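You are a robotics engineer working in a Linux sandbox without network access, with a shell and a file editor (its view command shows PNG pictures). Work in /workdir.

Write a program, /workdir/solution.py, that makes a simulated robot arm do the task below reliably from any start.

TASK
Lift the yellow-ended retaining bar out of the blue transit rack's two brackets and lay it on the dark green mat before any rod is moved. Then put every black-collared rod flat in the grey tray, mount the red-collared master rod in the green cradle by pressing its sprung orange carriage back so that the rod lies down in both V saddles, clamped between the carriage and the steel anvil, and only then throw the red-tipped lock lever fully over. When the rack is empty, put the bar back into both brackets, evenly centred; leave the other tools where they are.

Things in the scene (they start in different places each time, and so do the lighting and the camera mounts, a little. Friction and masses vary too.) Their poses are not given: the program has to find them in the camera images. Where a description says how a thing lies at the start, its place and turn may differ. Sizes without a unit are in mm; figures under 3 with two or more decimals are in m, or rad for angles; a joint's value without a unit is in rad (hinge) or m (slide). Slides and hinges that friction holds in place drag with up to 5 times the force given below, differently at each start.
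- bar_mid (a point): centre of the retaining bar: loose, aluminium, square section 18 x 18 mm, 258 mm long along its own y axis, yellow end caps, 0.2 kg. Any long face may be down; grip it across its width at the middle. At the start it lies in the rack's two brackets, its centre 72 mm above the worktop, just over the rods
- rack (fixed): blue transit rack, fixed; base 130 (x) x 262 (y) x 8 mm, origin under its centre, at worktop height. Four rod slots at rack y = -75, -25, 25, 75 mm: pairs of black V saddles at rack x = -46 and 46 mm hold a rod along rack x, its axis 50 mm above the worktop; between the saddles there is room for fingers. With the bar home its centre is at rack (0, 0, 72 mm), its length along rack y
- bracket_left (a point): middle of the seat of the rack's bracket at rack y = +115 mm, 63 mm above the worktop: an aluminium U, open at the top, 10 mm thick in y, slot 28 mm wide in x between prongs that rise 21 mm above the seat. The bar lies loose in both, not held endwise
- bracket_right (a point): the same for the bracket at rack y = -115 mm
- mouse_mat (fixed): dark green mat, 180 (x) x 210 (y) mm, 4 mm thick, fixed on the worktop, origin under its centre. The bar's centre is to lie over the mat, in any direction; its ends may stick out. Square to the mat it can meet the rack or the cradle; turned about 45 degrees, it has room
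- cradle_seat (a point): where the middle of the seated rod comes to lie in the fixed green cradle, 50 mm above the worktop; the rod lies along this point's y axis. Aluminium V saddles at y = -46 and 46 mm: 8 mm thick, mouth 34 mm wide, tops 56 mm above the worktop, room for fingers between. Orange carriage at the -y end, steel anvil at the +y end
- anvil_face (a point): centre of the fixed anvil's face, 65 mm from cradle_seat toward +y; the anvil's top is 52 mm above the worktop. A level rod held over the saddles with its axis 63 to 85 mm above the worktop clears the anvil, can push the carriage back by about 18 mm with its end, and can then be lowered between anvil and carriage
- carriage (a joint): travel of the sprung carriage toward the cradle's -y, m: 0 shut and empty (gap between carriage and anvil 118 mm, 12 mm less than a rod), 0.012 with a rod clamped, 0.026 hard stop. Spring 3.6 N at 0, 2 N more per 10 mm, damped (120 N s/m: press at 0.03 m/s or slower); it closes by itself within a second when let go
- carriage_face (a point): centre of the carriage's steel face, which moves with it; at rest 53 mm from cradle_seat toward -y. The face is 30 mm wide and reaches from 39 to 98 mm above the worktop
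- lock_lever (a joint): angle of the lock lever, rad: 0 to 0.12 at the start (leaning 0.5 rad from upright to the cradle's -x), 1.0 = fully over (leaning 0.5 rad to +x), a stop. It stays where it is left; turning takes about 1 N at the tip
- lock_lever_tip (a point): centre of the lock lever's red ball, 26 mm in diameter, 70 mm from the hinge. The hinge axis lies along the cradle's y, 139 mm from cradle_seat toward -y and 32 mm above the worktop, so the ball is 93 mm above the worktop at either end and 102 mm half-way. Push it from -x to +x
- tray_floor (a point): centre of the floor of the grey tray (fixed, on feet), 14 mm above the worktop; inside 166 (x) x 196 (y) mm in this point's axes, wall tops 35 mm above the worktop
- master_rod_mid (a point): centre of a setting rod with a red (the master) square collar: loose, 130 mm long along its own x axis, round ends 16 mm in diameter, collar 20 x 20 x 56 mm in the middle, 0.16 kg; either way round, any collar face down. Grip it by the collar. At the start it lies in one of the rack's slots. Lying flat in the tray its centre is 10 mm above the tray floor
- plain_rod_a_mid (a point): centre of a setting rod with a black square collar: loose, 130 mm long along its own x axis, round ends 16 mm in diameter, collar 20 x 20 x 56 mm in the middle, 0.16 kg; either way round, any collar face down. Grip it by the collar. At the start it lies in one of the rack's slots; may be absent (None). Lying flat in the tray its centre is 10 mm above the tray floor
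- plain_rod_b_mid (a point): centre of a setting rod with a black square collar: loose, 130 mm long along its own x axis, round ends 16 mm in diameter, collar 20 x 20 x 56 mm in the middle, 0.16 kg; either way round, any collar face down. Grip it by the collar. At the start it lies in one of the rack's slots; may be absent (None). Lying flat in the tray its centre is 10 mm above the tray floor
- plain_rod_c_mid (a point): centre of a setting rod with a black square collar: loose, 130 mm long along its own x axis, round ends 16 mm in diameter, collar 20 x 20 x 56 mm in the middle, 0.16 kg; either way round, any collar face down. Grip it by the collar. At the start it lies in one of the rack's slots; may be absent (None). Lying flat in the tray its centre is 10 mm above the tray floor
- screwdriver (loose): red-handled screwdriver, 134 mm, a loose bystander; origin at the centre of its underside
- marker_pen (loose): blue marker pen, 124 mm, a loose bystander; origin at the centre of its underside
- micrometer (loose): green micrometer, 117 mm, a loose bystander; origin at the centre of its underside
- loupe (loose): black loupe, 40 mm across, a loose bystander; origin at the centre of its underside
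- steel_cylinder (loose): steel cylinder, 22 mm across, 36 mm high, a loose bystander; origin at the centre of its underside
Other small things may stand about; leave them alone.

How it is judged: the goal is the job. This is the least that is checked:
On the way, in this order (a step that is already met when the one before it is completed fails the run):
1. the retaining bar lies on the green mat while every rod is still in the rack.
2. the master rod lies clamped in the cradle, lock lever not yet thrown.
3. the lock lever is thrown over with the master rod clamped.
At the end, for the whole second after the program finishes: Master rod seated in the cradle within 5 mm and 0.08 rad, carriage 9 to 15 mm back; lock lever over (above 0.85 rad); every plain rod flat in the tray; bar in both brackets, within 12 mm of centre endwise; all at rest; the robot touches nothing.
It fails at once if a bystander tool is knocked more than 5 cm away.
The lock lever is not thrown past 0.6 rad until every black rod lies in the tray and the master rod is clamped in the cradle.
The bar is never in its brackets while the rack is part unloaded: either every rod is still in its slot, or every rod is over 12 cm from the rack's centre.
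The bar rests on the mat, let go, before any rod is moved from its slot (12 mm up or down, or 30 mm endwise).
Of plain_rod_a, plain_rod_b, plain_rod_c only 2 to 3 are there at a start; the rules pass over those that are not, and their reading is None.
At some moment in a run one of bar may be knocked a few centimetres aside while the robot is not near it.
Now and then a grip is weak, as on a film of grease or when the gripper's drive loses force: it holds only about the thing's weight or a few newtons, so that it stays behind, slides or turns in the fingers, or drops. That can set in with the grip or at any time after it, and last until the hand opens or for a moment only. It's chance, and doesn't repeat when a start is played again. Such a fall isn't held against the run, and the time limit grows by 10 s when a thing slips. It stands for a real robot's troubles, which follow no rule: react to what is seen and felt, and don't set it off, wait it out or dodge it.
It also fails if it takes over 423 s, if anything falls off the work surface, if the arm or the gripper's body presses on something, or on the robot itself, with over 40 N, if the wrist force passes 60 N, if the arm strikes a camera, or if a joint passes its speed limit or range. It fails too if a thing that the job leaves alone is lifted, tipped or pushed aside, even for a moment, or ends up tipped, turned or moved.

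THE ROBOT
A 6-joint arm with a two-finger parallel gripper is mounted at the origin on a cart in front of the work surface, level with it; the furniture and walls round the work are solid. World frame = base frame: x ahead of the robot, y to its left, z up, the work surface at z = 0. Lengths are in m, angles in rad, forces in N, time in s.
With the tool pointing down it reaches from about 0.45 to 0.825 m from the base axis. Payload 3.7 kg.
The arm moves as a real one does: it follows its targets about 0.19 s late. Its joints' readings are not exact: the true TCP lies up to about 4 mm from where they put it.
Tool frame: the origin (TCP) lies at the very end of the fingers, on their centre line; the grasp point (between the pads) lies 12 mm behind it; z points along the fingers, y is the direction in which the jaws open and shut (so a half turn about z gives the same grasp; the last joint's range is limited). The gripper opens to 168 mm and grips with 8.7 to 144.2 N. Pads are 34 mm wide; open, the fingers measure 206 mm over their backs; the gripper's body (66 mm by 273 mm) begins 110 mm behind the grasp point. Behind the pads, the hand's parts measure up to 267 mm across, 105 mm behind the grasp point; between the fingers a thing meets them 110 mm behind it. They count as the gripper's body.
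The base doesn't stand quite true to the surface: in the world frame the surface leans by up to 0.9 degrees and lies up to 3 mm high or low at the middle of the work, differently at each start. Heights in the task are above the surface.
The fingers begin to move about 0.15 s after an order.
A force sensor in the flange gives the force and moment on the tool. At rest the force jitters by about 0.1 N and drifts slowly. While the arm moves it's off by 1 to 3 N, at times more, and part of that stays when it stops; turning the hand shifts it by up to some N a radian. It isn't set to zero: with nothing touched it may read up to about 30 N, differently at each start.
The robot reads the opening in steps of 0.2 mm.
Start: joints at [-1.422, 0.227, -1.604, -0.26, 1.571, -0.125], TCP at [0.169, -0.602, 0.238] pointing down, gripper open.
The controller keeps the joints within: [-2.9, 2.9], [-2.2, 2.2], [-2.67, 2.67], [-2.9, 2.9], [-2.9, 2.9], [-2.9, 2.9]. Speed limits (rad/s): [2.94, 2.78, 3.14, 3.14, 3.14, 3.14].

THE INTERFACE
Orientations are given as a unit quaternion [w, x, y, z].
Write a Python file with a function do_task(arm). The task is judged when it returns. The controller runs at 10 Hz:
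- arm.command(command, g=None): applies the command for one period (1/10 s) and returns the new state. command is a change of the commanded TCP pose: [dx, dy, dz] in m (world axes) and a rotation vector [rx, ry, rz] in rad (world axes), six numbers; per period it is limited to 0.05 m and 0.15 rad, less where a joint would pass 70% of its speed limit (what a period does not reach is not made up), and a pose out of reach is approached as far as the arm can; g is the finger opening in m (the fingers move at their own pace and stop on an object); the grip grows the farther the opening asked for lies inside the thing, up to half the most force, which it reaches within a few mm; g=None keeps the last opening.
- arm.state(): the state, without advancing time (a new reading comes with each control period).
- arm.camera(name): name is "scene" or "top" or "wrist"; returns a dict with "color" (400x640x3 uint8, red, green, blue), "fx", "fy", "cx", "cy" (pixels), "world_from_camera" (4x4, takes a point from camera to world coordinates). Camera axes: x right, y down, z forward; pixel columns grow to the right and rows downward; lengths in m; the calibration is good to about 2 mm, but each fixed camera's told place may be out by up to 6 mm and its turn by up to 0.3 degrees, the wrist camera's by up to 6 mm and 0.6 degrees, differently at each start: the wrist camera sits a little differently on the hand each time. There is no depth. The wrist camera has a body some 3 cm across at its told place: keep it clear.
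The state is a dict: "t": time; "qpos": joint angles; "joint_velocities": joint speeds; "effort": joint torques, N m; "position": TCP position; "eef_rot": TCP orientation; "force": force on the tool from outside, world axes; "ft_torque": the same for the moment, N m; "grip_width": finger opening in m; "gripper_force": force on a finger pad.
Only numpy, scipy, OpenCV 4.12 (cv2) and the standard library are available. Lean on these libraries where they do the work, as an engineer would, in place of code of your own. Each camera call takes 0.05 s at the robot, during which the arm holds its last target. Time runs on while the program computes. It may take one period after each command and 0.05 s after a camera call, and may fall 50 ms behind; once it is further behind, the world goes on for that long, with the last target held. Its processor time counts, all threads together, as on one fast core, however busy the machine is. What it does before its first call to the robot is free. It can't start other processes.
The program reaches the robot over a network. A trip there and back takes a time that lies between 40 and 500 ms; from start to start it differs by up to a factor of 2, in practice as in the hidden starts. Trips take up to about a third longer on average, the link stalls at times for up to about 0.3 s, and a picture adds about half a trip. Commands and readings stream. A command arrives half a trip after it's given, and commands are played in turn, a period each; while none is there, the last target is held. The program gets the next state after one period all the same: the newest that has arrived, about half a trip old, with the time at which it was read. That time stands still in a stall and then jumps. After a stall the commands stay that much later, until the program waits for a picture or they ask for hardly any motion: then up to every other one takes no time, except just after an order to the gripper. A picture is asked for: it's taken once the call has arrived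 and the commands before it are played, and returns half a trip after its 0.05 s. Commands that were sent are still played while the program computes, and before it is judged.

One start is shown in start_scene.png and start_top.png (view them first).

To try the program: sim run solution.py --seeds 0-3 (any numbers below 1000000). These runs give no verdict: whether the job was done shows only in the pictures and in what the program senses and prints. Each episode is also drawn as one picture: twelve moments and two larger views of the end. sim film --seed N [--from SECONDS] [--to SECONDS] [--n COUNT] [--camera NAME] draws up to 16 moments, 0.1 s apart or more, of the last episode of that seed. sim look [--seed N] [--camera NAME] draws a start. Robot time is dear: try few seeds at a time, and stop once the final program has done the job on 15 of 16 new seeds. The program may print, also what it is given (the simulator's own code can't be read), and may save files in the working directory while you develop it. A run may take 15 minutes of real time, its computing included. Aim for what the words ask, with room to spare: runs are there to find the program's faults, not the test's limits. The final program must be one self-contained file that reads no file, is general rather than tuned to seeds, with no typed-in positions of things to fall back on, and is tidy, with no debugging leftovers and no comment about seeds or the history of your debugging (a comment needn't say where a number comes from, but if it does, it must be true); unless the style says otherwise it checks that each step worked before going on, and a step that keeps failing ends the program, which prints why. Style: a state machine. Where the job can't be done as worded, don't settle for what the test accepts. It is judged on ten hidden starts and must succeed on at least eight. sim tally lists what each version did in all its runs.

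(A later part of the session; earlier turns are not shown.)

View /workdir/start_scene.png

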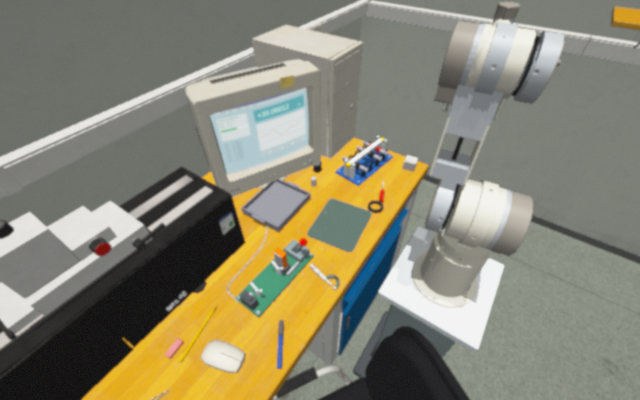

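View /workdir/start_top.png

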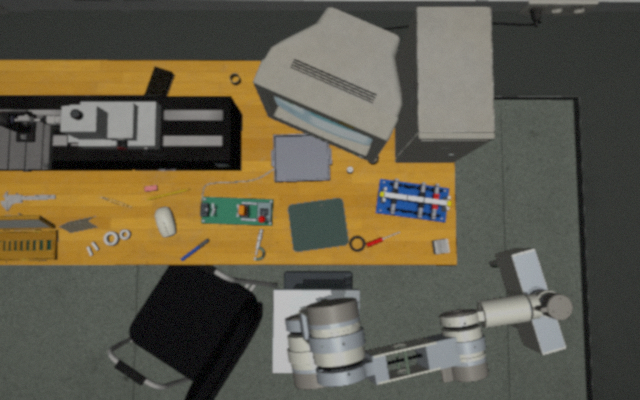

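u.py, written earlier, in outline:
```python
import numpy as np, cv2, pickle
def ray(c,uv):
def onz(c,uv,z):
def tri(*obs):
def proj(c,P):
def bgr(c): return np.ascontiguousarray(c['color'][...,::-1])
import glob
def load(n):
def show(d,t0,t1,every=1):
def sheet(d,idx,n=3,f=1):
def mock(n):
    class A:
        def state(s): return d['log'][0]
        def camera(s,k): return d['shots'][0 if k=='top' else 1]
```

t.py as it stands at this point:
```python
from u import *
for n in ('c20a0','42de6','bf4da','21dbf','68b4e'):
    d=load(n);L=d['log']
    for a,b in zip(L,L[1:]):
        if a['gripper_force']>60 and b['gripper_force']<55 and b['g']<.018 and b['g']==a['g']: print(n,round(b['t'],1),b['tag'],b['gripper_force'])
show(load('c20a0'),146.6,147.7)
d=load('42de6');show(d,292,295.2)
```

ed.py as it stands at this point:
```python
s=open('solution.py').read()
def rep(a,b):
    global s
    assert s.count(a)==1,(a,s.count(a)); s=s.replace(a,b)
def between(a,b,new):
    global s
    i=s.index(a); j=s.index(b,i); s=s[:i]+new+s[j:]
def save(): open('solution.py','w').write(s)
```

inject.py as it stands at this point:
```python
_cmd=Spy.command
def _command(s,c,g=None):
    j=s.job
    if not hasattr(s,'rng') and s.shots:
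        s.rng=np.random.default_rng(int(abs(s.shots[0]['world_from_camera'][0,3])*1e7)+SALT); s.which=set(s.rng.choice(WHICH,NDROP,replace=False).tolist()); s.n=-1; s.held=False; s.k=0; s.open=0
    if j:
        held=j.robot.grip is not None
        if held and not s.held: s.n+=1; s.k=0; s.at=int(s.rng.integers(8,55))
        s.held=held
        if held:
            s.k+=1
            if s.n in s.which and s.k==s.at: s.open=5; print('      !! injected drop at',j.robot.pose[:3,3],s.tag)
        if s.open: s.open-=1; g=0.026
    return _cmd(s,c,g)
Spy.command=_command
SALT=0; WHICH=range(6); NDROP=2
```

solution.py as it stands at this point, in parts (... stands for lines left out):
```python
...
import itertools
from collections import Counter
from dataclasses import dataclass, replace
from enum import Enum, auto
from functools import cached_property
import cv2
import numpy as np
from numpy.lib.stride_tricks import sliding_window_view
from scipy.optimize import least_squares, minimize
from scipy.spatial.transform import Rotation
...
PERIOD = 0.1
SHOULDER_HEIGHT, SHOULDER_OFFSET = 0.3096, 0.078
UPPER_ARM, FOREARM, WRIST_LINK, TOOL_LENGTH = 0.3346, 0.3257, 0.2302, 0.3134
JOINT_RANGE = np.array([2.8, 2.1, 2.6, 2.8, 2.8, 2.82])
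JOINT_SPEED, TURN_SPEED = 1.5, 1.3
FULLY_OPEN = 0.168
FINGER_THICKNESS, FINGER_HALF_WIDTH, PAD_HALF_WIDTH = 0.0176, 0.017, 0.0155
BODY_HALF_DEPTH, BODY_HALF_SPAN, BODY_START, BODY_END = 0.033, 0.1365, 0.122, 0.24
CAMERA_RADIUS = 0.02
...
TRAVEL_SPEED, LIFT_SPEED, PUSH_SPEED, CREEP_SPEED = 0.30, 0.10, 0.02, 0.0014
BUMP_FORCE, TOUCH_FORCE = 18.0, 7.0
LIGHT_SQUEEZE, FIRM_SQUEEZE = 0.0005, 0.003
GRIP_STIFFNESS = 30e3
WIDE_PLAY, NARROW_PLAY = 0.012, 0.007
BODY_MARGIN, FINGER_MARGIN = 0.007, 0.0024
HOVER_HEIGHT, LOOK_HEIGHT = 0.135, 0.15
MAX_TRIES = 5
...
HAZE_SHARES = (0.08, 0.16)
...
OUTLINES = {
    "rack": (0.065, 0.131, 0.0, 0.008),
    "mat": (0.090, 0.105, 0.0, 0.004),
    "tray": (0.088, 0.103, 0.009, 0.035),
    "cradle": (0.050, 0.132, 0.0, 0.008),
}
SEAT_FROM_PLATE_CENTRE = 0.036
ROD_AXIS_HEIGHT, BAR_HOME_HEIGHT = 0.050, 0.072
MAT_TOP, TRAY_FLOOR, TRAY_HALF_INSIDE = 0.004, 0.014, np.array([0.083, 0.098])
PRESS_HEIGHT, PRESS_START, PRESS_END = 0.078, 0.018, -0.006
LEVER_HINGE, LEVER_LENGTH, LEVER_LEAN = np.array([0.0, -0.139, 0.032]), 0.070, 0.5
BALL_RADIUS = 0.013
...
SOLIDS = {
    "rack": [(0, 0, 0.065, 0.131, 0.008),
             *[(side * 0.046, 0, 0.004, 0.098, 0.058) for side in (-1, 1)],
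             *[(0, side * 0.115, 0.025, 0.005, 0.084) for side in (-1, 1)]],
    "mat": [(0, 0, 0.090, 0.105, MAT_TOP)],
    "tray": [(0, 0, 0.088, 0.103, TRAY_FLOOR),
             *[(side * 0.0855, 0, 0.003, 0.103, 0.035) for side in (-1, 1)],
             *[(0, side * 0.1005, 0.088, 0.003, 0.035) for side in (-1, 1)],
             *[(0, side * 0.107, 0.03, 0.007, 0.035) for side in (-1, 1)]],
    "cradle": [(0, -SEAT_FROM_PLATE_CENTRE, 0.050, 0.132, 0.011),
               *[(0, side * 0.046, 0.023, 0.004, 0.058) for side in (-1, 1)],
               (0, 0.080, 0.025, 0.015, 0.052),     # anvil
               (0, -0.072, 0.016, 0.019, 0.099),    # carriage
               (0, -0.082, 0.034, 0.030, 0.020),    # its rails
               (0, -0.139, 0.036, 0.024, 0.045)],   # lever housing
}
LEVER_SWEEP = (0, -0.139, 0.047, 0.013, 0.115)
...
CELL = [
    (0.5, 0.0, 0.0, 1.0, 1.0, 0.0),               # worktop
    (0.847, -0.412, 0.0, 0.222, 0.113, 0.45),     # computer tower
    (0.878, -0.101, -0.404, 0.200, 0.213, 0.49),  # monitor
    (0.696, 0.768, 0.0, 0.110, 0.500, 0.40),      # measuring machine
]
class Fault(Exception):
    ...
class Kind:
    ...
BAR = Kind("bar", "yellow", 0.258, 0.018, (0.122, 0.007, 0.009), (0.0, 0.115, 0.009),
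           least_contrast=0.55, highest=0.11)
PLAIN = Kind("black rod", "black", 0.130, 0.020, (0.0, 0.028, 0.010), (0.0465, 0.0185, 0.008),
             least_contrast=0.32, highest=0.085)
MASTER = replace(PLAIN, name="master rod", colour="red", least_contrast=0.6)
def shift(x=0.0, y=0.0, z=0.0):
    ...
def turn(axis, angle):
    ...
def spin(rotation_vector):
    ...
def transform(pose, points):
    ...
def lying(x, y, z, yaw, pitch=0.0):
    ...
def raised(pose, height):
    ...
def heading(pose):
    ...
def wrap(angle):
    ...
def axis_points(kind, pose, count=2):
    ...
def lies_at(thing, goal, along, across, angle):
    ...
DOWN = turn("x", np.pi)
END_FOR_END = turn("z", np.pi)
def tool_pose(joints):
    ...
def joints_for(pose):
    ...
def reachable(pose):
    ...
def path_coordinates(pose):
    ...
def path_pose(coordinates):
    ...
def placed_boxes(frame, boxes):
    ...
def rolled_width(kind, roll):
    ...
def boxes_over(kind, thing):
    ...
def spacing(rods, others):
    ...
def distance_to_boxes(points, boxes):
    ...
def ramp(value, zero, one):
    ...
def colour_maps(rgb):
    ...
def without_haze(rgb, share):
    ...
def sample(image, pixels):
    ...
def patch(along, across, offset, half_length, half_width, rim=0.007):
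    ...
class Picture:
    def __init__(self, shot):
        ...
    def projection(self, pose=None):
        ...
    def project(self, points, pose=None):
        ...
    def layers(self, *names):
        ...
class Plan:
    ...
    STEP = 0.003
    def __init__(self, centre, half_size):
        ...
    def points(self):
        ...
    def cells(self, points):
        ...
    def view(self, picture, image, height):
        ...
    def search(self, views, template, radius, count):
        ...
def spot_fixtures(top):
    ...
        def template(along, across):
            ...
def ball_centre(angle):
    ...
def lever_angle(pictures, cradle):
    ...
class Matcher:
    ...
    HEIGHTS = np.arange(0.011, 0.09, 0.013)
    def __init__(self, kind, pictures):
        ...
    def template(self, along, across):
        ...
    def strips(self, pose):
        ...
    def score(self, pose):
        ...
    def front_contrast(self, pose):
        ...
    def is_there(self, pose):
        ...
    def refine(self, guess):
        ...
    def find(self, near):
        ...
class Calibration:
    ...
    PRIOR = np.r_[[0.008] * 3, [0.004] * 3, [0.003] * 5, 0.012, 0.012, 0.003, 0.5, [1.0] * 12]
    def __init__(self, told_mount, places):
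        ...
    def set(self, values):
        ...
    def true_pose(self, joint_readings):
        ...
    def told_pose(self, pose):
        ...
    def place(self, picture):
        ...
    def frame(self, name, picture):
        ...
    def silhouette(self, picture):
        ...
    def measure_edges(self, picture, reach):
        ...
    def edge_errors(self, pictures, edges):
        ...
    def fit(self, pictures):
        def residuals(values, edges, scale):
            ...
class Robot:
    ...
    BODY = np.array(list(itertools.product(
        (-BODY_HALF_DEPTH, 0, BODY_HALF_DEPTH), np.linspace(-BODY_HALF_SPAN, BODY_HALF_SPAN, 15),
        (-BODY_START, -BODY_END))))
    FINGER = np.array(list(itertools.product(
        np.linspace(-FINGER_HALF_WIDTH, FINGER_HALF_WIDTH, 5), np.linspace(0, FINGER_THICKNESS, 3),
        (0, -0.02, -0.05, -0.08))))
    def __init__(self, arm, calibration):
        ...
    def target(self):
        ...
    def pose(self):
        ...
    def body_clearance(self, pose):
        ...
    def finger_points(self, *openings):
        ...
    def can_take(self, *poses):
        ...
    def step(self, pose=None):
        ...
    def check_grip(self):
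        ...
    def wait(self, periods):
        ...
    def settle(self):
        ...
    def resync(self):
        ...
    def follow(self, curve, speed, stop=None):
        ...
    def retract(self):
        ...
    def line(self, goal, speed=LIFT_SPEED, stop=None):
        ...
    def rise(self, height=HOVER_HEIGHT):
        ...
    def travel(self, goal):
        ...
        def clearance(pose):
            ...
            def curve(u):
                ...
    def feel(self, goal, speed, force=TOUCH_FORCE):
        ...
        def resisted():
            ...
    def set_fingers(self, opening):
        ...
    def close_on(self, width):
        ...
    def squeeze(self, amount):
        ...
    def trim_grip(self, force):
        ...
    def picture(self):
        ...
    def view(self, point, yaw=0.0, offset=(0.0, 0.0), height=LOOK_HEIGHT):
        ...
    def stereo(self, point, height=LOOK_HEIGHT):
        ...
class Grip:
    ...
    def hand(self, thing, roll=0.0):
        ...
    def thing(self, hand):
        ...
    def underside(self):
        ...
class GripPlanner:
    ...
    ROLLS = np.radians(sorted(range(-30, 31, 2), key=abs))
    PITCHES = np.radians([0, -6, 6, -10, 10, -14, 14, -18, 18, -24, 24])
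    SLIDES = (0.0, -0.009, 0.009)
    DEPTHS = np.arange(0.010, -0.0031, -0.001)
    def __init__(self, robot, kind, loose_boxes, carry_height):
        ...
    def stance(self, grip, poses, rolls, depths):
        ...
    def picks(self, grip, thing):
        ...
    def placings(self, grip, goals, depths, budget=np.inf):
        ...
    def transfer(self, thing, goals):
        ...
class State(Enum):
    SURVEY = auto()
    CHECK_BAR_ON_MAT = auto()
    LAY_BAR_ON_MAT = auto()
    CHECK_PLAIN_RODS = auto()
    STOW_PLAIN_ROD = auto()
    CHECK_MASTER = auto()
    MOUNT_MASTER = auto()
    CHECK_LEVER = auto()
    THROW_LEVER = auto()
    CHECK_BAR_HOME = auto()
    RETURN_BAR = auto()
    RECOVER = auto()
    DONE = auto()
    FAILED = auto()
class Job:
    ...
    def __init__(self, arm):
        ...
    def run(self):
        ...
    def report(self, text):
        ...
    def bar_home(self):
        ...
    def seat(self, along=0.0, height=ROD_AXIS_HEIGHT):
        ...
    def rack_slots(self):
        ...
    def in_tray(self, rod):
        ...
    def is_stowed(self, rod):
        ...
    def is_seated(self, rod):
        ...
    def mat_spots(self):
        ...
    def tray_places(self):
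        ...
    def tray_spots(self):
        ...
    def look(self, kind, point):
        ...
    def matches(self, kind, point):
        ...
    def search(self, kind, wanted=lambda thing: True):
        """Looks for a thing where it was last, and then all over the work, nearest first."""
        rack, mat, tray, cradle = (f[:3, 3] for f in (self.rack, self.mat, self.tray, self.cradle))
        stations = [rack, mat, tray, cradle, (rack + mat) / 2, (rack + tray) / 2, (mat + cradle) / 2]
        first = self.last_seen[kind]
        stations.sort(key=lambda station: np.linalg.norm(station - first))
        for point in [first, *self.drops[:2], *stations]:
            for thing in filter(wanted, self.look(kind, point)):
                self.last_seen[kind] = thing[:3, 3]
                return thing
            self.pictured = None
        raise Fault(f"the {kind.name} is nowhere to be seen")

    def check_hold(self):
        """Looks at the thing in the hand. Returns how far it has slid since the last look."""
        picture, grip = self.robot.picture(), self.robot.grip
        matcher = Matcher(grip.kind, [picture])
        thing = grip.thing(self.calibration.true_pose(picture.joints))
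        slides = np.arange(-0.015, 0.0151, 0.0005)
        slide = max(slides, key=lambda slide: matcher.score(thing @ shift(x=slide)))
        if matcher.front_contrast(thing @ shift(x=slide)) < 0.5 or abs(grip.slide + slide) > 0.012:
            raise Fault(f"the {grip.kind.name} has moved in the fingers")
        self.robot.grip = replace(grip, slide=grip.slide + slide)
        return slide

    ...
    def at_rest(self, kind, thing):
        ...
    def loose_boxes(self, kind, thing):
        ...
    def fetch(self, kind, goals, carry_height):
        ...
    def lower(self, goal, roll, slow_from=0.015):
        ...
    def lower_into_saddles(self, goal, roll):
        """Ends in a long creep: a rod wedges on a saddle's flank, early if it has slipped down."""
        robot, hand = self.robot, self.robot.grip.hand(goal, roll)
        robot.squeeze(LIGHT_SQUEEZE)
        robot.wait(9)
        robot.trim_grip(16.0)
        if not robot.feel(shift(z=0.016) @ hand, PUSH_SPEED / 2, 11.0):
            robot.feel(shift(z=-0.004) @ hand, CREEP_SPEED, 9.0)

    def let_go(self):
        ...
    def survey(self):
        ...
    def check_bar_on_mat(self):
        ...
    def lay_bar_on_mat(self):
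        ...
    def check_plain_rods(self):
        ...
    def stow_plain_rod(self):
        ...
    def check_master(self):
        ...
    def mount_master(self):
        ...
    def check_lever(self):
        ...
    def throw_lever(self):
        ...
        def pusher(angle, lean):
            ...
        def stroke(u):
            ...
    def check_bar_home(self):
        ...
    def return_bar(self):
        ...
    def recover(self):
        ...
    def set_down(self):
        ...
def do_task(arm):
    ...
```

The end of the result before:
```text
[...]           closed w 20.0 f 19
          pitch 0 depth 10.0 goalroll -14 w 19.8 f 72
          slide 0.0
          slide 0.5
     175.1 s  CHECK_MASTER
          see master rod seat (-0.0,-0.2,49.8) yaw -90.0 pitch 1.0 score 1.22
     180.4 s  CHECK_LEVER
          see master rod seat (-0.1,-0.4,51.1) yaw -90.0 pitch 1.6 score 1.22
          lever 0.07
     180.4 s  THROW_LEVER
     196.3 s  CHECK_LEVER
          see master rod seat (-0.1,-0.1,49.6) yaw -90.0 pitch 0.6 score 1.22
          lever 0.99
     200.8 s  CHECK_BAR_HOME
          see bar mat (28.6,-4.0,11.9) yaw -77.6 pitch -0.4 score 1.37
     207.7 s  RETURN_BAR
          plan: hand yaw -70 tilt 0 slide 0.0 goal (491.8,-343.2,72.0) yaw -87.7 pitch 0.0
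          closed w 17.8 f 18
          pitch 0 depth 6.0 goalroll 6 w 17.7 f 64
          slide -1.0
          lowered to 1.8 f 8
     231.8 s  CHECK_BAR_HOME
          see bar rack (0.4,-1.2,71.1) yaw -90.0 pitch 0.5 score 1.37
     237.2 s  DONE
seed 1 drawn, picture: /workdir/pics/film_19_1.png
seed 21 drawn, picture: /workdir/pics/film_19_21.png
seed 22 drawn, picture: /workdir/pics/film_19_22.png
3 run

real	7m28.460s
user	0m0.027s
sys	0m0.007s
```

```bash
cd /workdir; cat > t.py <<'E'
from u import *
for n in ('c20a0','68e9d','552d9'):
    d=load(n);L=d['log'];F=np.array([l['force'] for l in L]);last=-9
    for i in range(30,len(L)):
        e=F[i]-np.median(F[i-30:i],axis=0)
        w=[np.linalg.norm(F[k]-np.median(F[k-30:k],axis=0)) for k in range(max(i-8,30),min(i+8,len(L)))]
        if np.linalg.norm(e)>11 and np.linalg.norm(e)==max(w): print(n,round(L[i]['t'],1),L[i]['tag'],np.round(e,1),np.round(L[i]['true'][:3,3]*1e3,1))
    print(' dips',[(round(b['t'],1),round(b['gripper_force'])) for a,b in zip(L,L[1:]) if a['gripper_force']>60 and b['gripper_force']<55 and b['g']<.0175 and b['g']==a['g'] and 'lower' not in b['tag']])
d=load('68e9d');show(d,42,50,3)
E
python t.py; sim film --seed 21 --from 44 --to 51 --n 8 --camera top
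```

View /workdir/pics/film_19_21.png

```text
c20a0 73.5 /stow_plain_rod/fetch/close_on [-4.7  9.2 11.8] [ 478.3 -371.8   42.8]
c20a0 74.2 /stow_plain_rod/fetch/close_on [-3.3  8.4 12.9] [ 478.3 -371.7   42.8]
c20a0 76.8 /stow_plain_rod/fetch/line [  0.6  -5.5 -11. ] [ 478.2 -371.7   42.9]
c20a0 77.7 /stow_plain_rod/fetch/travel [ -0.4  -5.6 -10. ] [ 478.6 -372.3   91. ]
c20a0 110.6 /stow_plain_rod/fetch/close_on [-5.2  9.9 10.4] [ 482.2 -421.7   42.8]
c20a0 146.2 /mount_master/fetch/close_on [-4.7  8.3 10.3] [ 460.8 -273.    39.8]
c20a0 149.5 /mount_master/fetch/line [  1.6  -4.6 -12.4] [ 460.7 -272.9   39.9]
c20a0 179.3 /mount_master/feel/line [-17.8 -10.1  25.2] [427.5 332.2  41. ]
 dips []
68e9d 47.6 /lay_bar_on_mat/lower/feel [-3.9  0.4 18.4] [423.3 -26.9   9.6]
68e9d 116.7 /stow_plain_rod/lower/feel [-4.7  1.2 17.9] [607.1  51.3  19.5]
68e9d 207.1 /mount_master/feel/line [-19.5  -7.9  23.4] [462.8 314.6  48.2]
68e9d 229.8 /throw_lever/feel/line [-11.1  -2.    6.6] [481.8 180.5  86.9]
 dips [(108.3, 12)]
552d9 73.3 /stow_plain_rod/fetch/close_on [-3.7  8.3  8.1] [ 487.9 -267.7   42.8]
552d9 106.5 /stow_plain_rod/fetch/line [-3.4  7.2  8.4] [ 493.2 -367.8   42.8]
552d9 172.4 /mount_master/feel/line [-18.3  -7.8  21.9] [475.4 319.1  39.2]
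552d9 195.0 /throw_lever/feel/line [-12.1  -1.1   6.5] [480.4 185.   87.4]
 dips [(74.5, 40)]
42.04 y_bar_on_mat/fetch/travel/settle [422.5 -28.8 109.2] [-0.   2.  -0.2] [-10.4   5.4  -2.5] g 15.0 w 17.7 f 55.3
42.35 y_bar_on_mat/fetch/travel/settle [422.4 -27.5 109. ] [ 0.1  0.7 -0. ] [-10.5   5.4  -2.6] g 15.0 w 17.7 f 55.3
42.65 /lay_bar_on_mat/lower/feel/line [422.3 -26.9 108.9] [ 0.2  0.1 -1.9] [-10.1   5.2  -2.6] g 17.2 w 17.7 f 55.3
42.96 /lay_bar_on_mat/lower/feel/line [422.3 -26.8 108.7] [  0.2   0.  -11.1] [-10.6   5.   -3. ] g 17.2 w 17.8 f 30.4
43.27 /lay_bar_on_mat/lower/feel/line [422.8 -26.9 105.5] [ -0.3   0.1 -22.5] [-11.1   5.3  -2.5] g 17.2 w 17.8 f 30.4
43.54 /lay_bar_on_mat/lower/feel/line [422.6 -26.7  94.6] [ -0.1  -0.  -28.9] [-10.2   5.6  -2.6] g 17.2 w 17.8 f 30.4
43.84 /lay_bar_on_mat/lower/feel/line [422.6 -26.6  80.4] [ -0.1  -0.2 -31.9] [-10.8   5.6  -2.9] g 17.2 w 17.8 f 30.4
44.12 /lay_bar_on_mat/lower/feel/line [422.6 -26.7  63.1] [ -0.1  -0.1 -29.3] [-11.    5.4  -3.2] g 17.2 w 17.8 f 30.4
44.45 /lay_bar_on_mat/lower/feel/line [422.5 -26.7  45.8] [  0.   -0.1 -21.3] [-10.4   5.2  -3.1] g 17.2 w 17.8 f 30.4
44.74 /lay_bar_on_mat/lower/feel [422.5 -26.8  32.5] [  0.   0. -10.] [-10.3   5.3  -3.2] g 17.2 w 17.8 f 30.4
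45.06 /lay_bar_on_mat/lower/feel [422.4 -26.8  25. ] [ 0.1  0.  -2.5] [-10.8   4.8  -3. ] g 17.2 w 17.8 f 30.4
45.34 /lay_bar_on_mat/lower/feel [422.8 -26.8  23. ] [-0.3  0.1 -0.5] [-10.4   4.7  -3.2] g 17.2 w 17.8 f 30.4
45.65 /lay_bar_on_mat/lower/feel/line [422.6 -26.8  22.6] [-0.1  0.  -0.1] [-10.7   5.2  -3.7] g 17.8 w 17.8 f 30.4
45.90 /lay_bar_on_mat/lower/feel/line [422.5 -26.8  22.5] [-0.  -0.  -2.8] [-10.5   5.2  -3.6] g 17.8 w 18.0 f 10.2
46.25 /lay_bar_on_mat/lower/feel/line [422.7 -26.8  22.2] [-0.2  0.  -5.3] [-10.5   5.6  -3.1] g 17.8 w 18.0 f 8.4
46.56 /lay_bar_on_mat/lower/feel/line [422.4 -26.8  19.1] [ 0.1 -0.  -5. ] [-10.4   5.5  -2.9] g 17.8 w 18.0 f 8.4
46.83 /lay_bar_on_mat/lower/feel/line [422.5 -26.8  16.6] [-0.   0.  -5.4] [-10.7   5.   -2.9] g 17.8 w 18.0 f 8.4
47.16 /lay_bar_on_mat/lower/feel/line [422.5 -26.8  14.2] [-0.  -0.  -5.8] [-10.8   5.5  -2.9] g 17.8 w 18.0 f 8.4
47.41 /lay_bar_on_mat/lower/feel [422.5 -26.7  11.3] [-0.  -0.  -3.8] [-10.7   5.3  -3.1] g 17.8 w 18.0 f 8.4
47.71 /lay_bar_on_mat/lower/feel [423.8 -27.    9.3] [-0.5  0.1  0.3] [-14.3   4.6  15.1] g 17.8 w 18.0 f 8.4
48.06 /lay_bar_on_mat/lower/feel [423.9 -27.    8.7] [-0.6  0.1  0.9] [-11.4   5.4   7.8] g 17.8 w 18.0 f 8.6
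48.37 /lay_bar_on_mat/lower/feel [423.1 -26.8   9. ] [ 0.2 -0.1  0.6] [-10.2   4.3  -3. ] g 17.8 w 18.0 f 8.5
48.65 ay_bar_on_mat/let_go/set_fingers [423.2 -26.9   9.4] [ 0.1 -0.   0.2] [-10.3   4.3  -3.3] g 25.0 w 18.0 f 8.5
48.93 ay_bar_on_mat/let_go/set_fingers [423.2 -26.9   9.5] [ 0.1 -0.   0.1] [-10.2   4.6  -1. ] g 25.0 w 21.9 f 0.0
49.26 /lay_bar_on_mat/let_go [423.3 -26.9   9.6] [-0. -0. -0.] [-9.9  4.8 -0.6] g 25.0 w 25.0 f 0.0
49.52 /lay_bar_on_mat/let_go/line [423.3 -26.9   9.6] [ 0.  -0.   3.8] [-10.1   4.9  -0.8] g 25.0 w 25.0 f 0.0
49.82 /lay_bar_on_mat/let_go/line [423.2 -26.9   9.7] [ 0.1 -0.  21.4] [-9.9  5.  -0.9] g 25.0 w 25.0 f 0.0
picture: /workdir/pics/part_3_21.png
```

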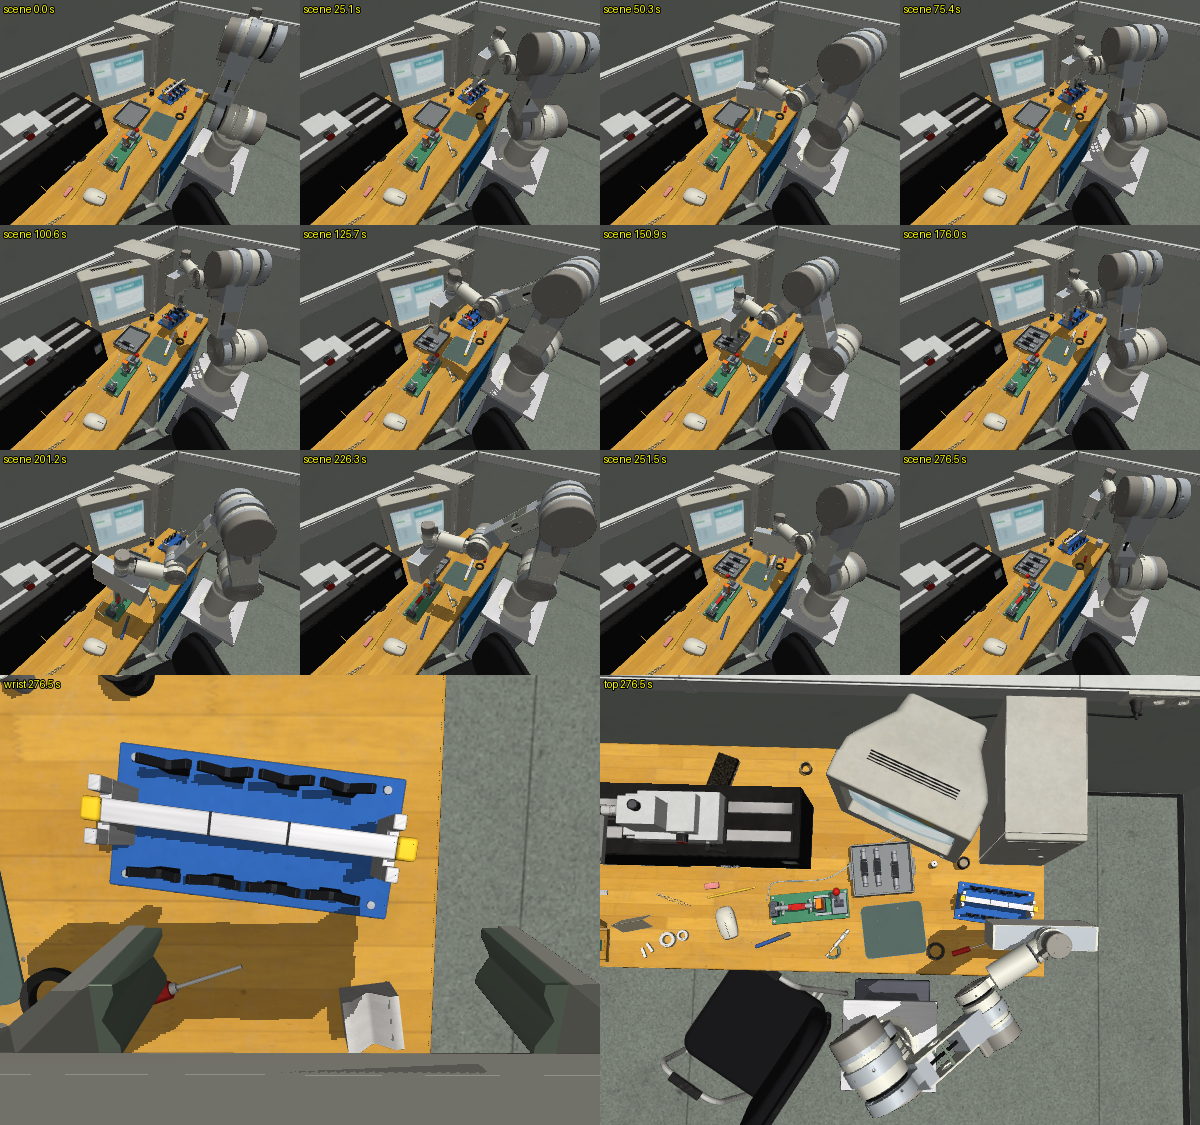

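```bash
cd /workdir; cat > e.py <<'E'
from ed import *
rep('''        stations = [rack, mat, tray, cradle, (rack + mat) / 2, (rack + tray) / 2, (mat + cradle) / 2]
''','''        stations = [rack, mat, tray, cradle,
                    (rack + mat) / 2, (rack + tray) / 2, (mat + cradle) / 2]
''')
rep("slides = np.arange(-0.015, 0.0151, 0.0005)","slides = np.arange(-0.025, 0.0251, 0.0005)")
rep('''        if matcher.front_contrast(thing @ shift(x=slide)) < 0.5 or abs(grip.slide + slide) > 0.012:
            raise Fault(f"the {grip.kind.name} has moved in the fingers")
        self.robot.grip = replace(grip, slide=grip.slide + slide)
''','''        if matcher.front_contrast(thing @ shift(x=slide)) < 0.5:
            raise Fault(f"the {grip.kind.name} has turned in the fingers")
        self.robot.grip = replace(grip, slide=grip.slide + slide)
        if abs(self.robot.grip.slide) > 0.012:
            raise Fault(f"the {grip.kind.name} has slid in the fingers")
''')
rep("CREEP_SPEED, 9.0)","CREEP_SPEED, 8.0)")
save()
E
python e.py
cat > weak.py <<'E'
_cmd2=Spy.command
def _command2(s,c,g=None):
    j=s.job
    if j:
        w=getattr(s,'weak',0)
        if w==0 and s.tag.startswith('/mount_master/feel') and j.robot.pose[2,3]<0.085: s.weak=w=1; print('      !! weak grip')
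        if w==1:
            if g>0.025: s.weak=2
            else: g=0.01994
    return _cmd2(s,c,g)
Spy.command=_command2
E
cat solution.py hook.py inject.py weak.py > dev.py; sed -i 's/^SALT=0; WHICH=range(6); NDROP=2/SALT=3; WHICH=[0,1,2]; NDROP=1/' dev.py;  sim run dev.py --seeds 23,24 2>&1 | cut -c1-170 | grep -v 'closed w\|lowered'
```

```text
seed 23: ran (199.57 s, 14.63 s of it while the program computed)
  peaks (forces smoothed over 0.04 s; joint_speed as a share of its limit): {'wrist_N': 13.87, 'joint_speed': 0.46}
  printed:
    d/r_406cb
       2.7 s  SURVEY
          cal [  5.8436  -0.5058  -4.129   -0.9113  -2.1772   3.4378  -1.0842   5.4471   2.3594  -1.0956   5.0107   6.7939   5.2892  -2.5991 300.9433] 
          [ 0.4526 -0.3525  0.025   0.3924 -0.0068  0.1348  0.6226  0.02   -0.0881  0.453   0.3008 -0.0255]
      31.4 s  CHECK_BAR_ON_MAT
          see bar rack (-0.2,-0.3,71.4) yaw -89.9 pitch 1.2 score 1.31
      31.4 s  LAY_BAR_ON_MAT
          plan: hand yaw -88 tilt 0 slide 0.0 goal (422.4,-6.8,13.0) yaw -120.0 pitch 0.0
          pitch 0 depth 6.0 goalroll 0 w 17.7 f 72
      57.0 s  CHECK_BAR_ON_MAT
          see bar mat (-21.3,12.8,12.7) yaw 59.3 pitch -0.5 score 1.22
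      63.6 s  CHECK_PLAIN_RODS
          see black rod rack (2.9,-74.9,51.3) yaw -0.2 pitch -0.0 score 1.31
          see black rod rack (-3.2,25.6,51.6) yaw -0.0 pitch -0.4 score 1.26
          see black rod rack (-2.4,76.2,50.4) yaw 0.0 pitch 0.2 score 1.28
      70.9 s  STOW_PLAIN_ROD
          plan: hand yaw 1 tilt 6 slide 0.0 goal (619.9,80.4,24.0) yaw -5.0 pitch 0.0
          pitch -6 depth 5.0 goalroll 0 w 19.8 f 72
      94.5 s  CHECK_PLAIN_RODS
          see black rod tray (-8.0,59.8,26.7) yaw 0.2 pitch -3.0 score 0.68
          see black rod rack (2.8,-74.9,51.1) yaw -0.2 pitch -0.1 score 1.32
          see black rod rack (-3.1,25.6,51.4) yaw -0.1 pitch 0.2 score 1.25
     106.7 s  STOW_PLAIN_ROD
          plan: hand yaw 1 tilt 10 slide 0.0 goal (615.9,35.6,24.0) yaw -5.0 pitch 0.0
          !! injected drop at [ 0.5476 -0.1144  0.1079] /stow_plain_rod/fetch/travel
          pitch -10 depth 4.0 goalroll 0 w 17.8 f 0
     121.6 s  the black rod slipped out of the fingers
     121.6 s  RECOVER
     123.2 s  CHECK_PLAIN_RODS
          see black rod tray (-11.4,12.5,25.8) yaw -4.0 pitch 0.5 score 0.79
          see black rod tray (-7.9,59.9,26.0) yaw 0.2 pitch -2.5 score 0.69
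          see black rod rack (2.8,-74.9,51.2) yaw -0.2 pitch -0.1 score 1.31
     135.3 s  STOW_PLAIN_ROD
          plan: hand yaw 1 tilt 14 slide 0.0 goal (609.3,-39.1,24.0) yaw -5.0 pitch 0.0
          pitch -14 depth 3.0 goalroll 0 w 19.8 f 72
     158.6 s  CHECK_PLAIN_RODS
          see black rod tray (-8.5,-59.8,25.5) yaw -0.6 pitch -2.7 score 0.86
          see black rod tray (-11.5,12.6,25.9) yaw -3.9 pitch 0.4 score 0.79
          see black rod tray (-7.7,59.8,26.0) yaw 0.3 pitch -1.7 score 0.69
     171.0 s  CHECK_MASTER
          see master rod rack (2.2,-24.4,53.0) yaw 0.0 pitch -0.3 score 1.37
     171.0 s  MOUNT_MASTER
          plan: hand yaw 1 tilt 0 slide 0.0 goal (453.7,330.8,50.0) yaw 88.5 pitch 0.0
          pitch 0 depth 8.0 goalroll -6 w 19.8 f 72
          slide 0.5
          !! weak grip
     196.4 s  the master rod has slid in the fingers
     196.4 s  RECOVER
     196.4 s  there is nowhere to lay the master rod down
     196.4 s  RECOVER
     196.4 s  there is nowhere to lay the master rod down
     196.4 s  RECOVER
     196.4 s  there is nowhere to lay the master rod down
     196.4 s  RECOVER
     196.4 s  there is nowhere to lay the master rod down
     196.4 s  RECOVER
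     196.4 s  there is nowhere to lay the master rod down
     196.4 s  giving up, CHECK_MASTER keeps failing: there is nowhere to lay the master rod down
     196.4 s  FAILED
seed 24: ran (229.5 s, 30.01 s of it while the program computed)
  peaks (forces smoothed over 0.04 s; joint_speed as a share of its limit): {'wrist_N': 8.75, 'joint_speed': 0.41}
  printed:
    d/r_39150
       2.7 s  SURVEY
      29.4 s  the tray's outline does not fit the pictures
      29.4 s  RECOVER
      29.4 s  SURVEY
          cal [ -2.4795   3.6329   4.7859   4.0663   4.259   -0.9964  -0.5637   5.2641   1.1795  -0.8239   3.5391 -11.4383  12.7749  -0.5372 360.6281] 
          [ 0.4522 -0.2752 -0.0029  0.3925 -0.0065  0.1353  0.6313  0.0436  0.0824  0.3839  0.3639 -0.0238]
      57.1 s  CHECK_BAR_ON_MAT
          see bar rack (-5.0,3.5,71.0) yaw -89.9 pitch 0.2 score 1.35
      57.1 s  LAY_BAR_ON_MAT
          plan: hand yaw 90 tilt 0 slide 0.0 goal (422.5,13.5,13.0) yaw 130.0 pitch 0.0
          !! injected drop at [ 0.4436 -0.2352  0.108 ] /lay_bar_on_mat/fetch/travel
      73.1 s  the bar slipped out of the fingers
      73.1 s  RECOVER
      74.7 s  CHECK_BAR_ON_MAT
          see bar mat (33.5,-24.7,12.9) yaw -67.4 pitch -0.8 score 1.27
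      81.3 s  CHECK_PLAIN_RODS
          see black rod rack (-4.0,75.2,50.3) yaw -0.0 pitch 0.4 score 1.12
          see black rod rack (-3.3,-75.4,49.9) yaw 0.1 pitch 0.3 score 1.06
          see black rod rack (-105.3,91.3,66.6) yaw -18.9 pitch -6.3 score 0.51
      88.1 s  STOW_PLAIN_ROD
          see black rod rack (-3.9,75.3,50.4) yaw -0.1 pitch 0.5 score 1.12
          see black rod rack (-105.3,91.3,66.6) yaw -18.8 pitch -6.5 score 0.51
          see master rod rack (-4.1,25.0,51.7) yaw 0.1 pitch -0.1 score 1.37
          plan: hand yaw -19 tilt 6 slide 0.0 goal (618.4,102.7,24.0) yaw 4.7 pitch 0.0
     100.9 s  the black rod slipped out of the fingers
     100.9 s  RECOVER
     103.1 s  CHECK_PLAIN_RODS
          see black rod rack (-3.9,75.2,50.4) yaw -0.1 pitch 0.8 score 1.12
          see black rod rack (-3.4,-75.4,49.9) yaw 0.0 pitch 0.2 score 1.06
          see black rod rack (-105.5,91.5,65.9) yaw -18.9 pitch -6.1 score 0.51
     116.0 s  STOW_PLAIN_ROD
          see black rod rack (-3.9,75.3,50.2) yaw -0.4 pitch 1.8 score 1.12
          see black rod rack (-105.2,91.2,66.7) yaw -18.8 pitch -6.4 score 0.51
          see master rod rack (-4.1,25.0,51.6) yaw 0.0 pitch 0.2 score 1.37
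          plan: hand yaw -19 tilt 6 slide 0.0 goal (618.4,102.7,24.0) yaw 4.7 pitch 0.0
     128.4 s  the black rod slipped out of the fingers
     128.4 s  RECOVER
     130.7 s  CHECK_PLAIN_RODS
          see black rod rack (-3.9,75.2,50.2) yaw -0.0 pitch 1.0 score 1.12
          see black rod rack (-3.4,-75.4,49.9) yaw 0.0 pitch 0.0 score 1.06
          see black rod rack (-105.1,91.1,66.8) yaw -18.5 pitch -7.0 score 0.51
     143.5 s  STOW_PLAIN_ROD
          see black rod rack (-4.0,75.3,50.4) yaw -0.1 pitch 0.7 score 1.12
          see black rod rack (-105.0,91.1,66.7) yaw -18.7 pitch -6.4 score 0.51
          see master rod rack (-4.1,25.0,51.8) yaw 0.1 pitch -0.2 score 1.37
          plan: hand yaw -19 tilt 7 slide 0.0 goal (618.4,102.7,24.0) yaw 4.7 pitch 0.0
     156.4 s  the black rod slipped out of the fingers
     156.4 s  RECOVER
     158.4 s  CHECK_PLAIN_RODS
          see black rod rack (-3.9,75.3,50.4) yaw -0.0 pitch 0.7 score 1.12
          see black rod rack (-3.3,-75.4,50.0) yaw 0.1 pitch 0.5 score 1.06
          see black rod rack (-105.2,91.3,66.4) yaw -18.8 pitch -6.4 score 0.51
     171.5 s  STOW_PLAIN_ROD
          see black rod rack (-4.0,75.4,50.0) yaw -0.2 pitch 0.9 score 1.12
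          see black rod rack (-105.2,91.2,66.4) yaw -18.7 pitch -6.4 score 0.51
          see master rod rack (-4.1,25.0,51.8) yaw 0.1 pitch -0.2 score 1.37
          plan: hand yaw -19 tilt 6 slide 0.0 goal (618.4,102.7,24.0) yaw 4.7 pitch 0.0
     183.9 s  the black rod slipped out of the fingers
     183.9 s  RECOVER
     186.1 s  CHECK_PLAIN_RODS
          see black rod rack (-4.0,75.3,50.3) yaw -0.1 pitch 0.7 score 1.12
          see black rod rack (-3.4,-75.4,49.9) yaw 0.1 pitch 0.1 score 1.06
          see black rod rack (-105.2,91.4,66.3) yaw -18.8 pitch -6.7 score 0.51
     198.8 s  STOW_PLAIN_ROD
          see black rod rack (-3.9,75.4,50.0) yaw -0.2 pitch 1.0 score 1.12
          see black rod rack (-105.0,91.1,67.0) yaw -18.7 pitch -6.5 score 0.50
          see master rod rack (-4.1,25.0,51.7) yaw 0.1 pitch -0.4 score 1.37
          plan: hand yaw -19 tilt 7 slide 0.0 goal (618.4,102.7,24.0) yaw 4.7 pitch 0.0
     211.3 s  the black rod slipped out of the fingers
     211.3 s  RECOVER
     213.4 s  CHECK_PLAIN_RODS
          see black rod rack (-4.0,75.3,50.3) yaw -0.1 pitch 0.5 score 1.12
          see black rod rack (-3.3,-75.4,49.9) yaw 0.1 pitch 0.1 score 1.06
          see black rod rack (-105.3,91.4,66.2) yaw -18.9 pitch -6.0 score 0.50
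     226.3 s  giving up, CHECK_PLAIN_RODS keeps failing: a black rod does not lie flat in the tray
     226.3 s  FAILED
seed 23 drawn, picture: /workdir/pics/film_21_23.png
seed 24 drawn, picture: /workdir/pics/film_21_24.png
2 run
```

```bash
cd /workdir; cat > t.py <<'E'
from u import *
import solution as S
d,j,pic=mock('39150');print(d['rough'],d['n'])
for i in range(2,22):
    s=d['shots'][i];p=pic(i);im=s['color'].copy()
    for name,pts,_ in j.calibration.silhouette(p):
        if name!='finger':
            for q in p.project(S.transform(j.calibration.frame(name,p),pts)):
                if 0<=q[0]<640 and 0<=q[1]<400: im[int(q[1]),int(q[0])]=(255,0,255)
    s['color']=im
sheet(d,[0,9,10,11,12,13,14,15,19,20],2)
E
OMP_NUM_THREADS=1 python t.py
```

View /workdir/m.png

```text
{'rack': array([ 0.443 , -0.261 ,  0.0349]), 'mat': array([0.383 , 0.006 , 0.1745]), 'tray': array([0.617 , 0.057 , 0.1047]), 'cradle': array([ 0.374 ,  0.372 , -0.0349])} 41
```

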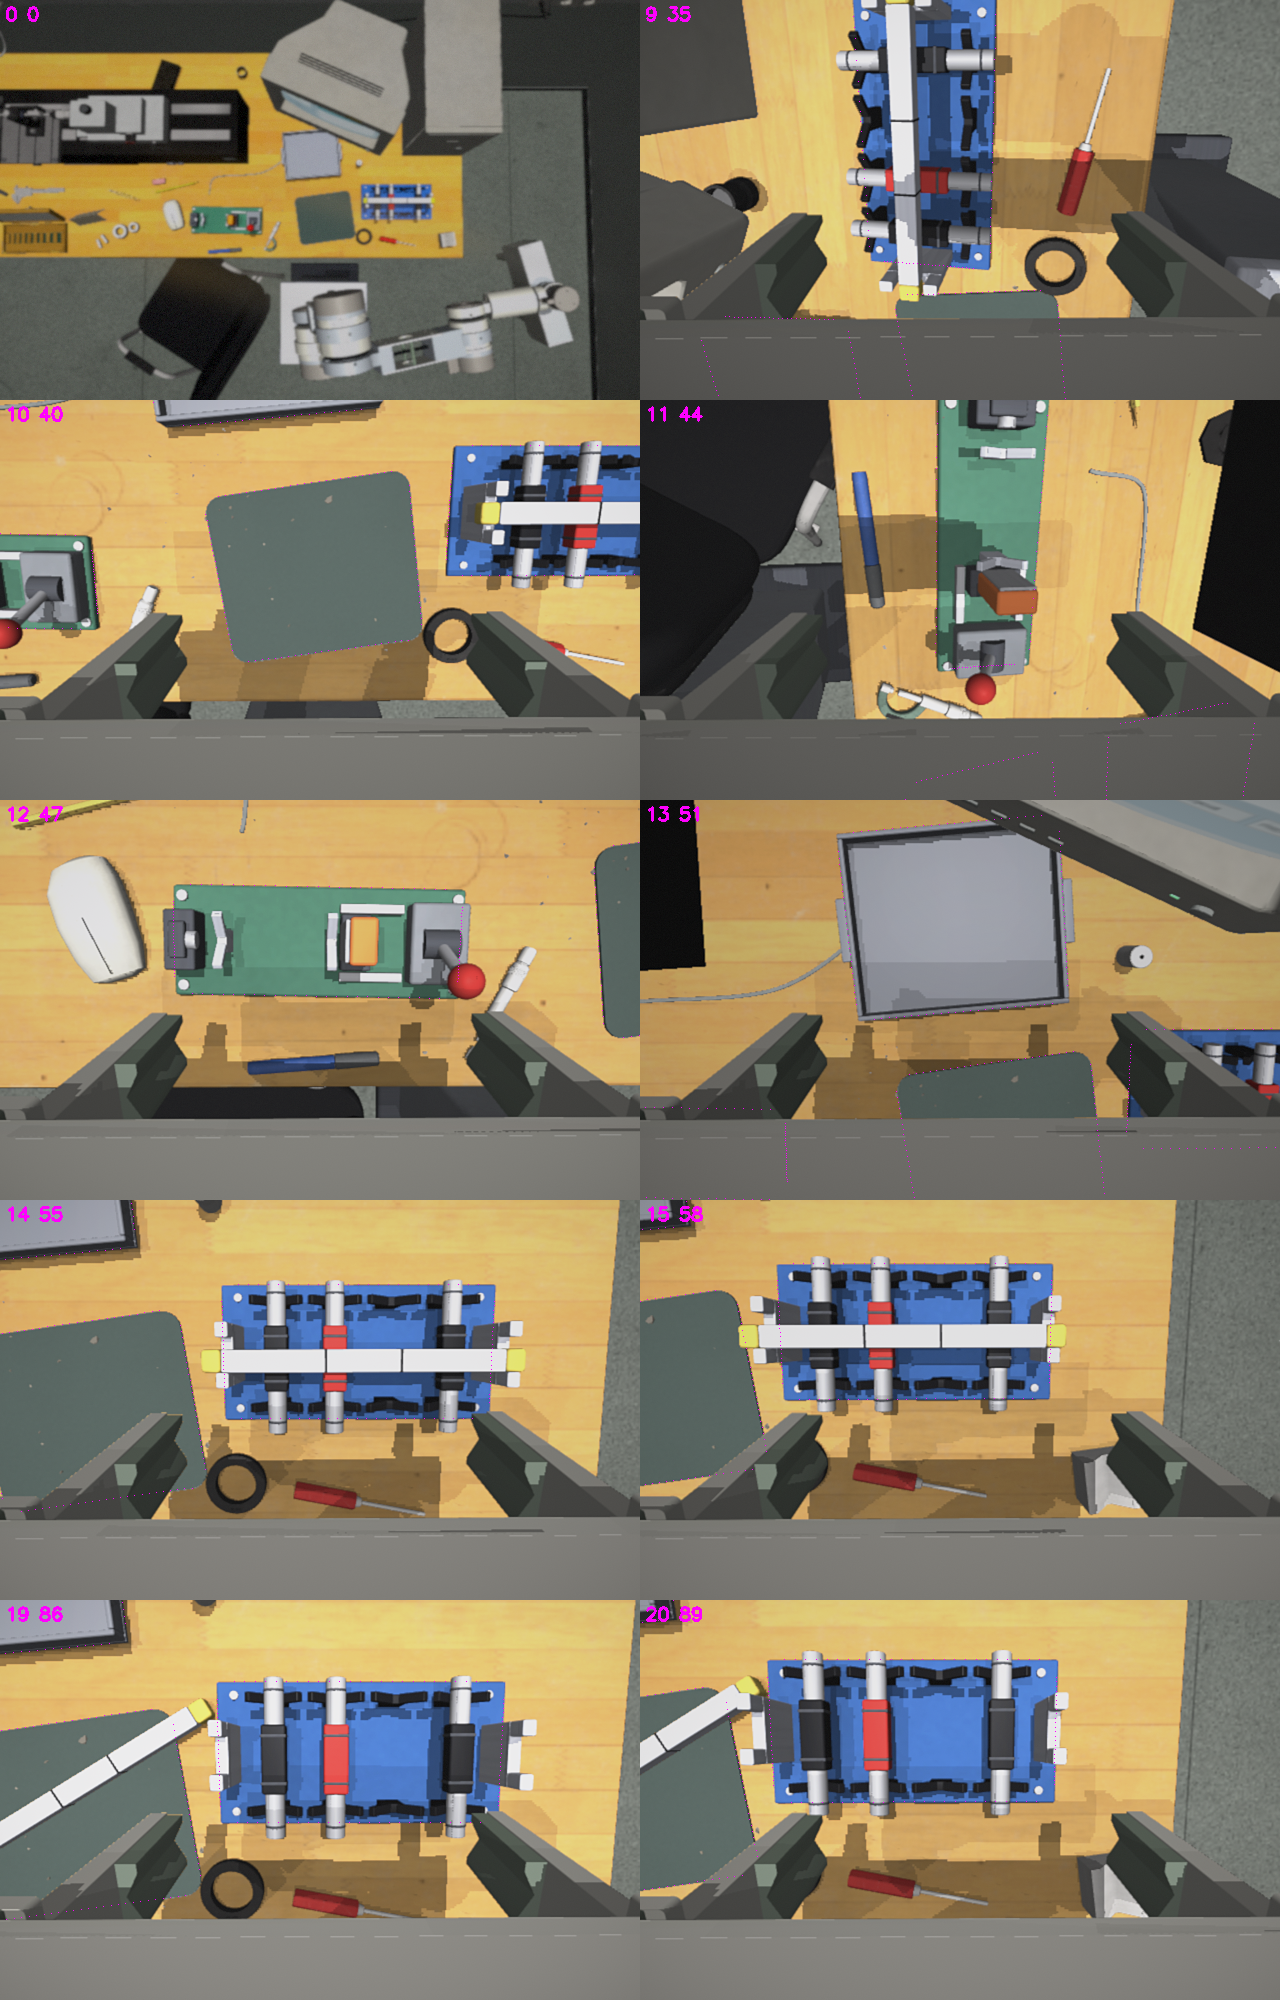

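```bash
cd /workdir; cat > t.py <<'E'
from u import *
import solution as S,time
d,j,pic=mock('39150');ref=d['values']
P=[pic(i) for i in range(2,9)]
C=S.Calibration(d['mount'],d['rough'])
old=C.measure_edges;k=[0]
def me(p,reach):
    if p is P[0]: print(reach,(C.values-ref)[15:]*1e3)
    return old(p,reach)
C.measure_edges=me
try:C.fit(P)
except S.Fault as f: print(f)
print((C.values-ref)[15:]*1e3)
for n in ('21dbf','68b4e','bf4da','42de6','c20a0','68e9d','552d9','406cb','39150'):
    d=load(n);print(n,np.round((np.ravel([d['rough'][k] for k in S.OUTLINES])-d['values'][15:])*1e3))
E
OMP_NUM_THREADS=1 python t.py
```

```text
26 [ -9.2326  14.2057  37.8268  -9.5411  12.5031  39.2622 -14.3378  13.4125  22.3694  -9.9063   8.0895 -11.1309]
10 [  0.9429   4.9621  11.8667  -1.6737   3.1852  15.7312 -33.2164   2.3337  25.3851  -5.4018   0.9214  14.6726]
3 [  0.3766  -0.5135  -0.9398   0.3456  -0.389    1.0815 -25.2564  -2.0606   6.2397   0.3687  -0.5542   2.0296]
the tray's outline does not fit the pictures
[  0.4474   0.0068  -0.6997   0.4006   0.1046   0.6841 -19.9945  -1.3217  -2.5693   0.1902   0.5764   1.941 ]
21dbf [  1.   4. -15.  -1.   4. -31.  -1.   2.  -1.  -1.   2.  27.]
68b4e [  2.   1.  17.  -0.  -2.  40.  -3.  -2.  37.  -5.  -2. -15.]
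bf4da [  0.   9.  22.  -3.   7.  41.  -6.   8. -13.  -2.   8. -18.]
42de6 [-4. 10. 23. -6. 10. 40. -7. 10. 11. -8.  7. 45.]
c20a0 [ -7.  15. -24.  -6.  10.  40.  -9.  12.  21. -10.  11.  -8.]
68e9d [ 6. 10. 25.  2. 10. 39.  0. 12.  7.  1.  9. -4.]
552d9 [-4.  4. -6. -3.  1. 40. -5.  1.  4. -3.  3. 14.]
406cb [ -1.   1.  10.  -0.   1. -30.  -6.  -2. -17.  -1.  -1.  -9.]
39150 [ -9.  14.  38. -10.  13.  39. -14.  13.  22. -10.   8. -11.]
```

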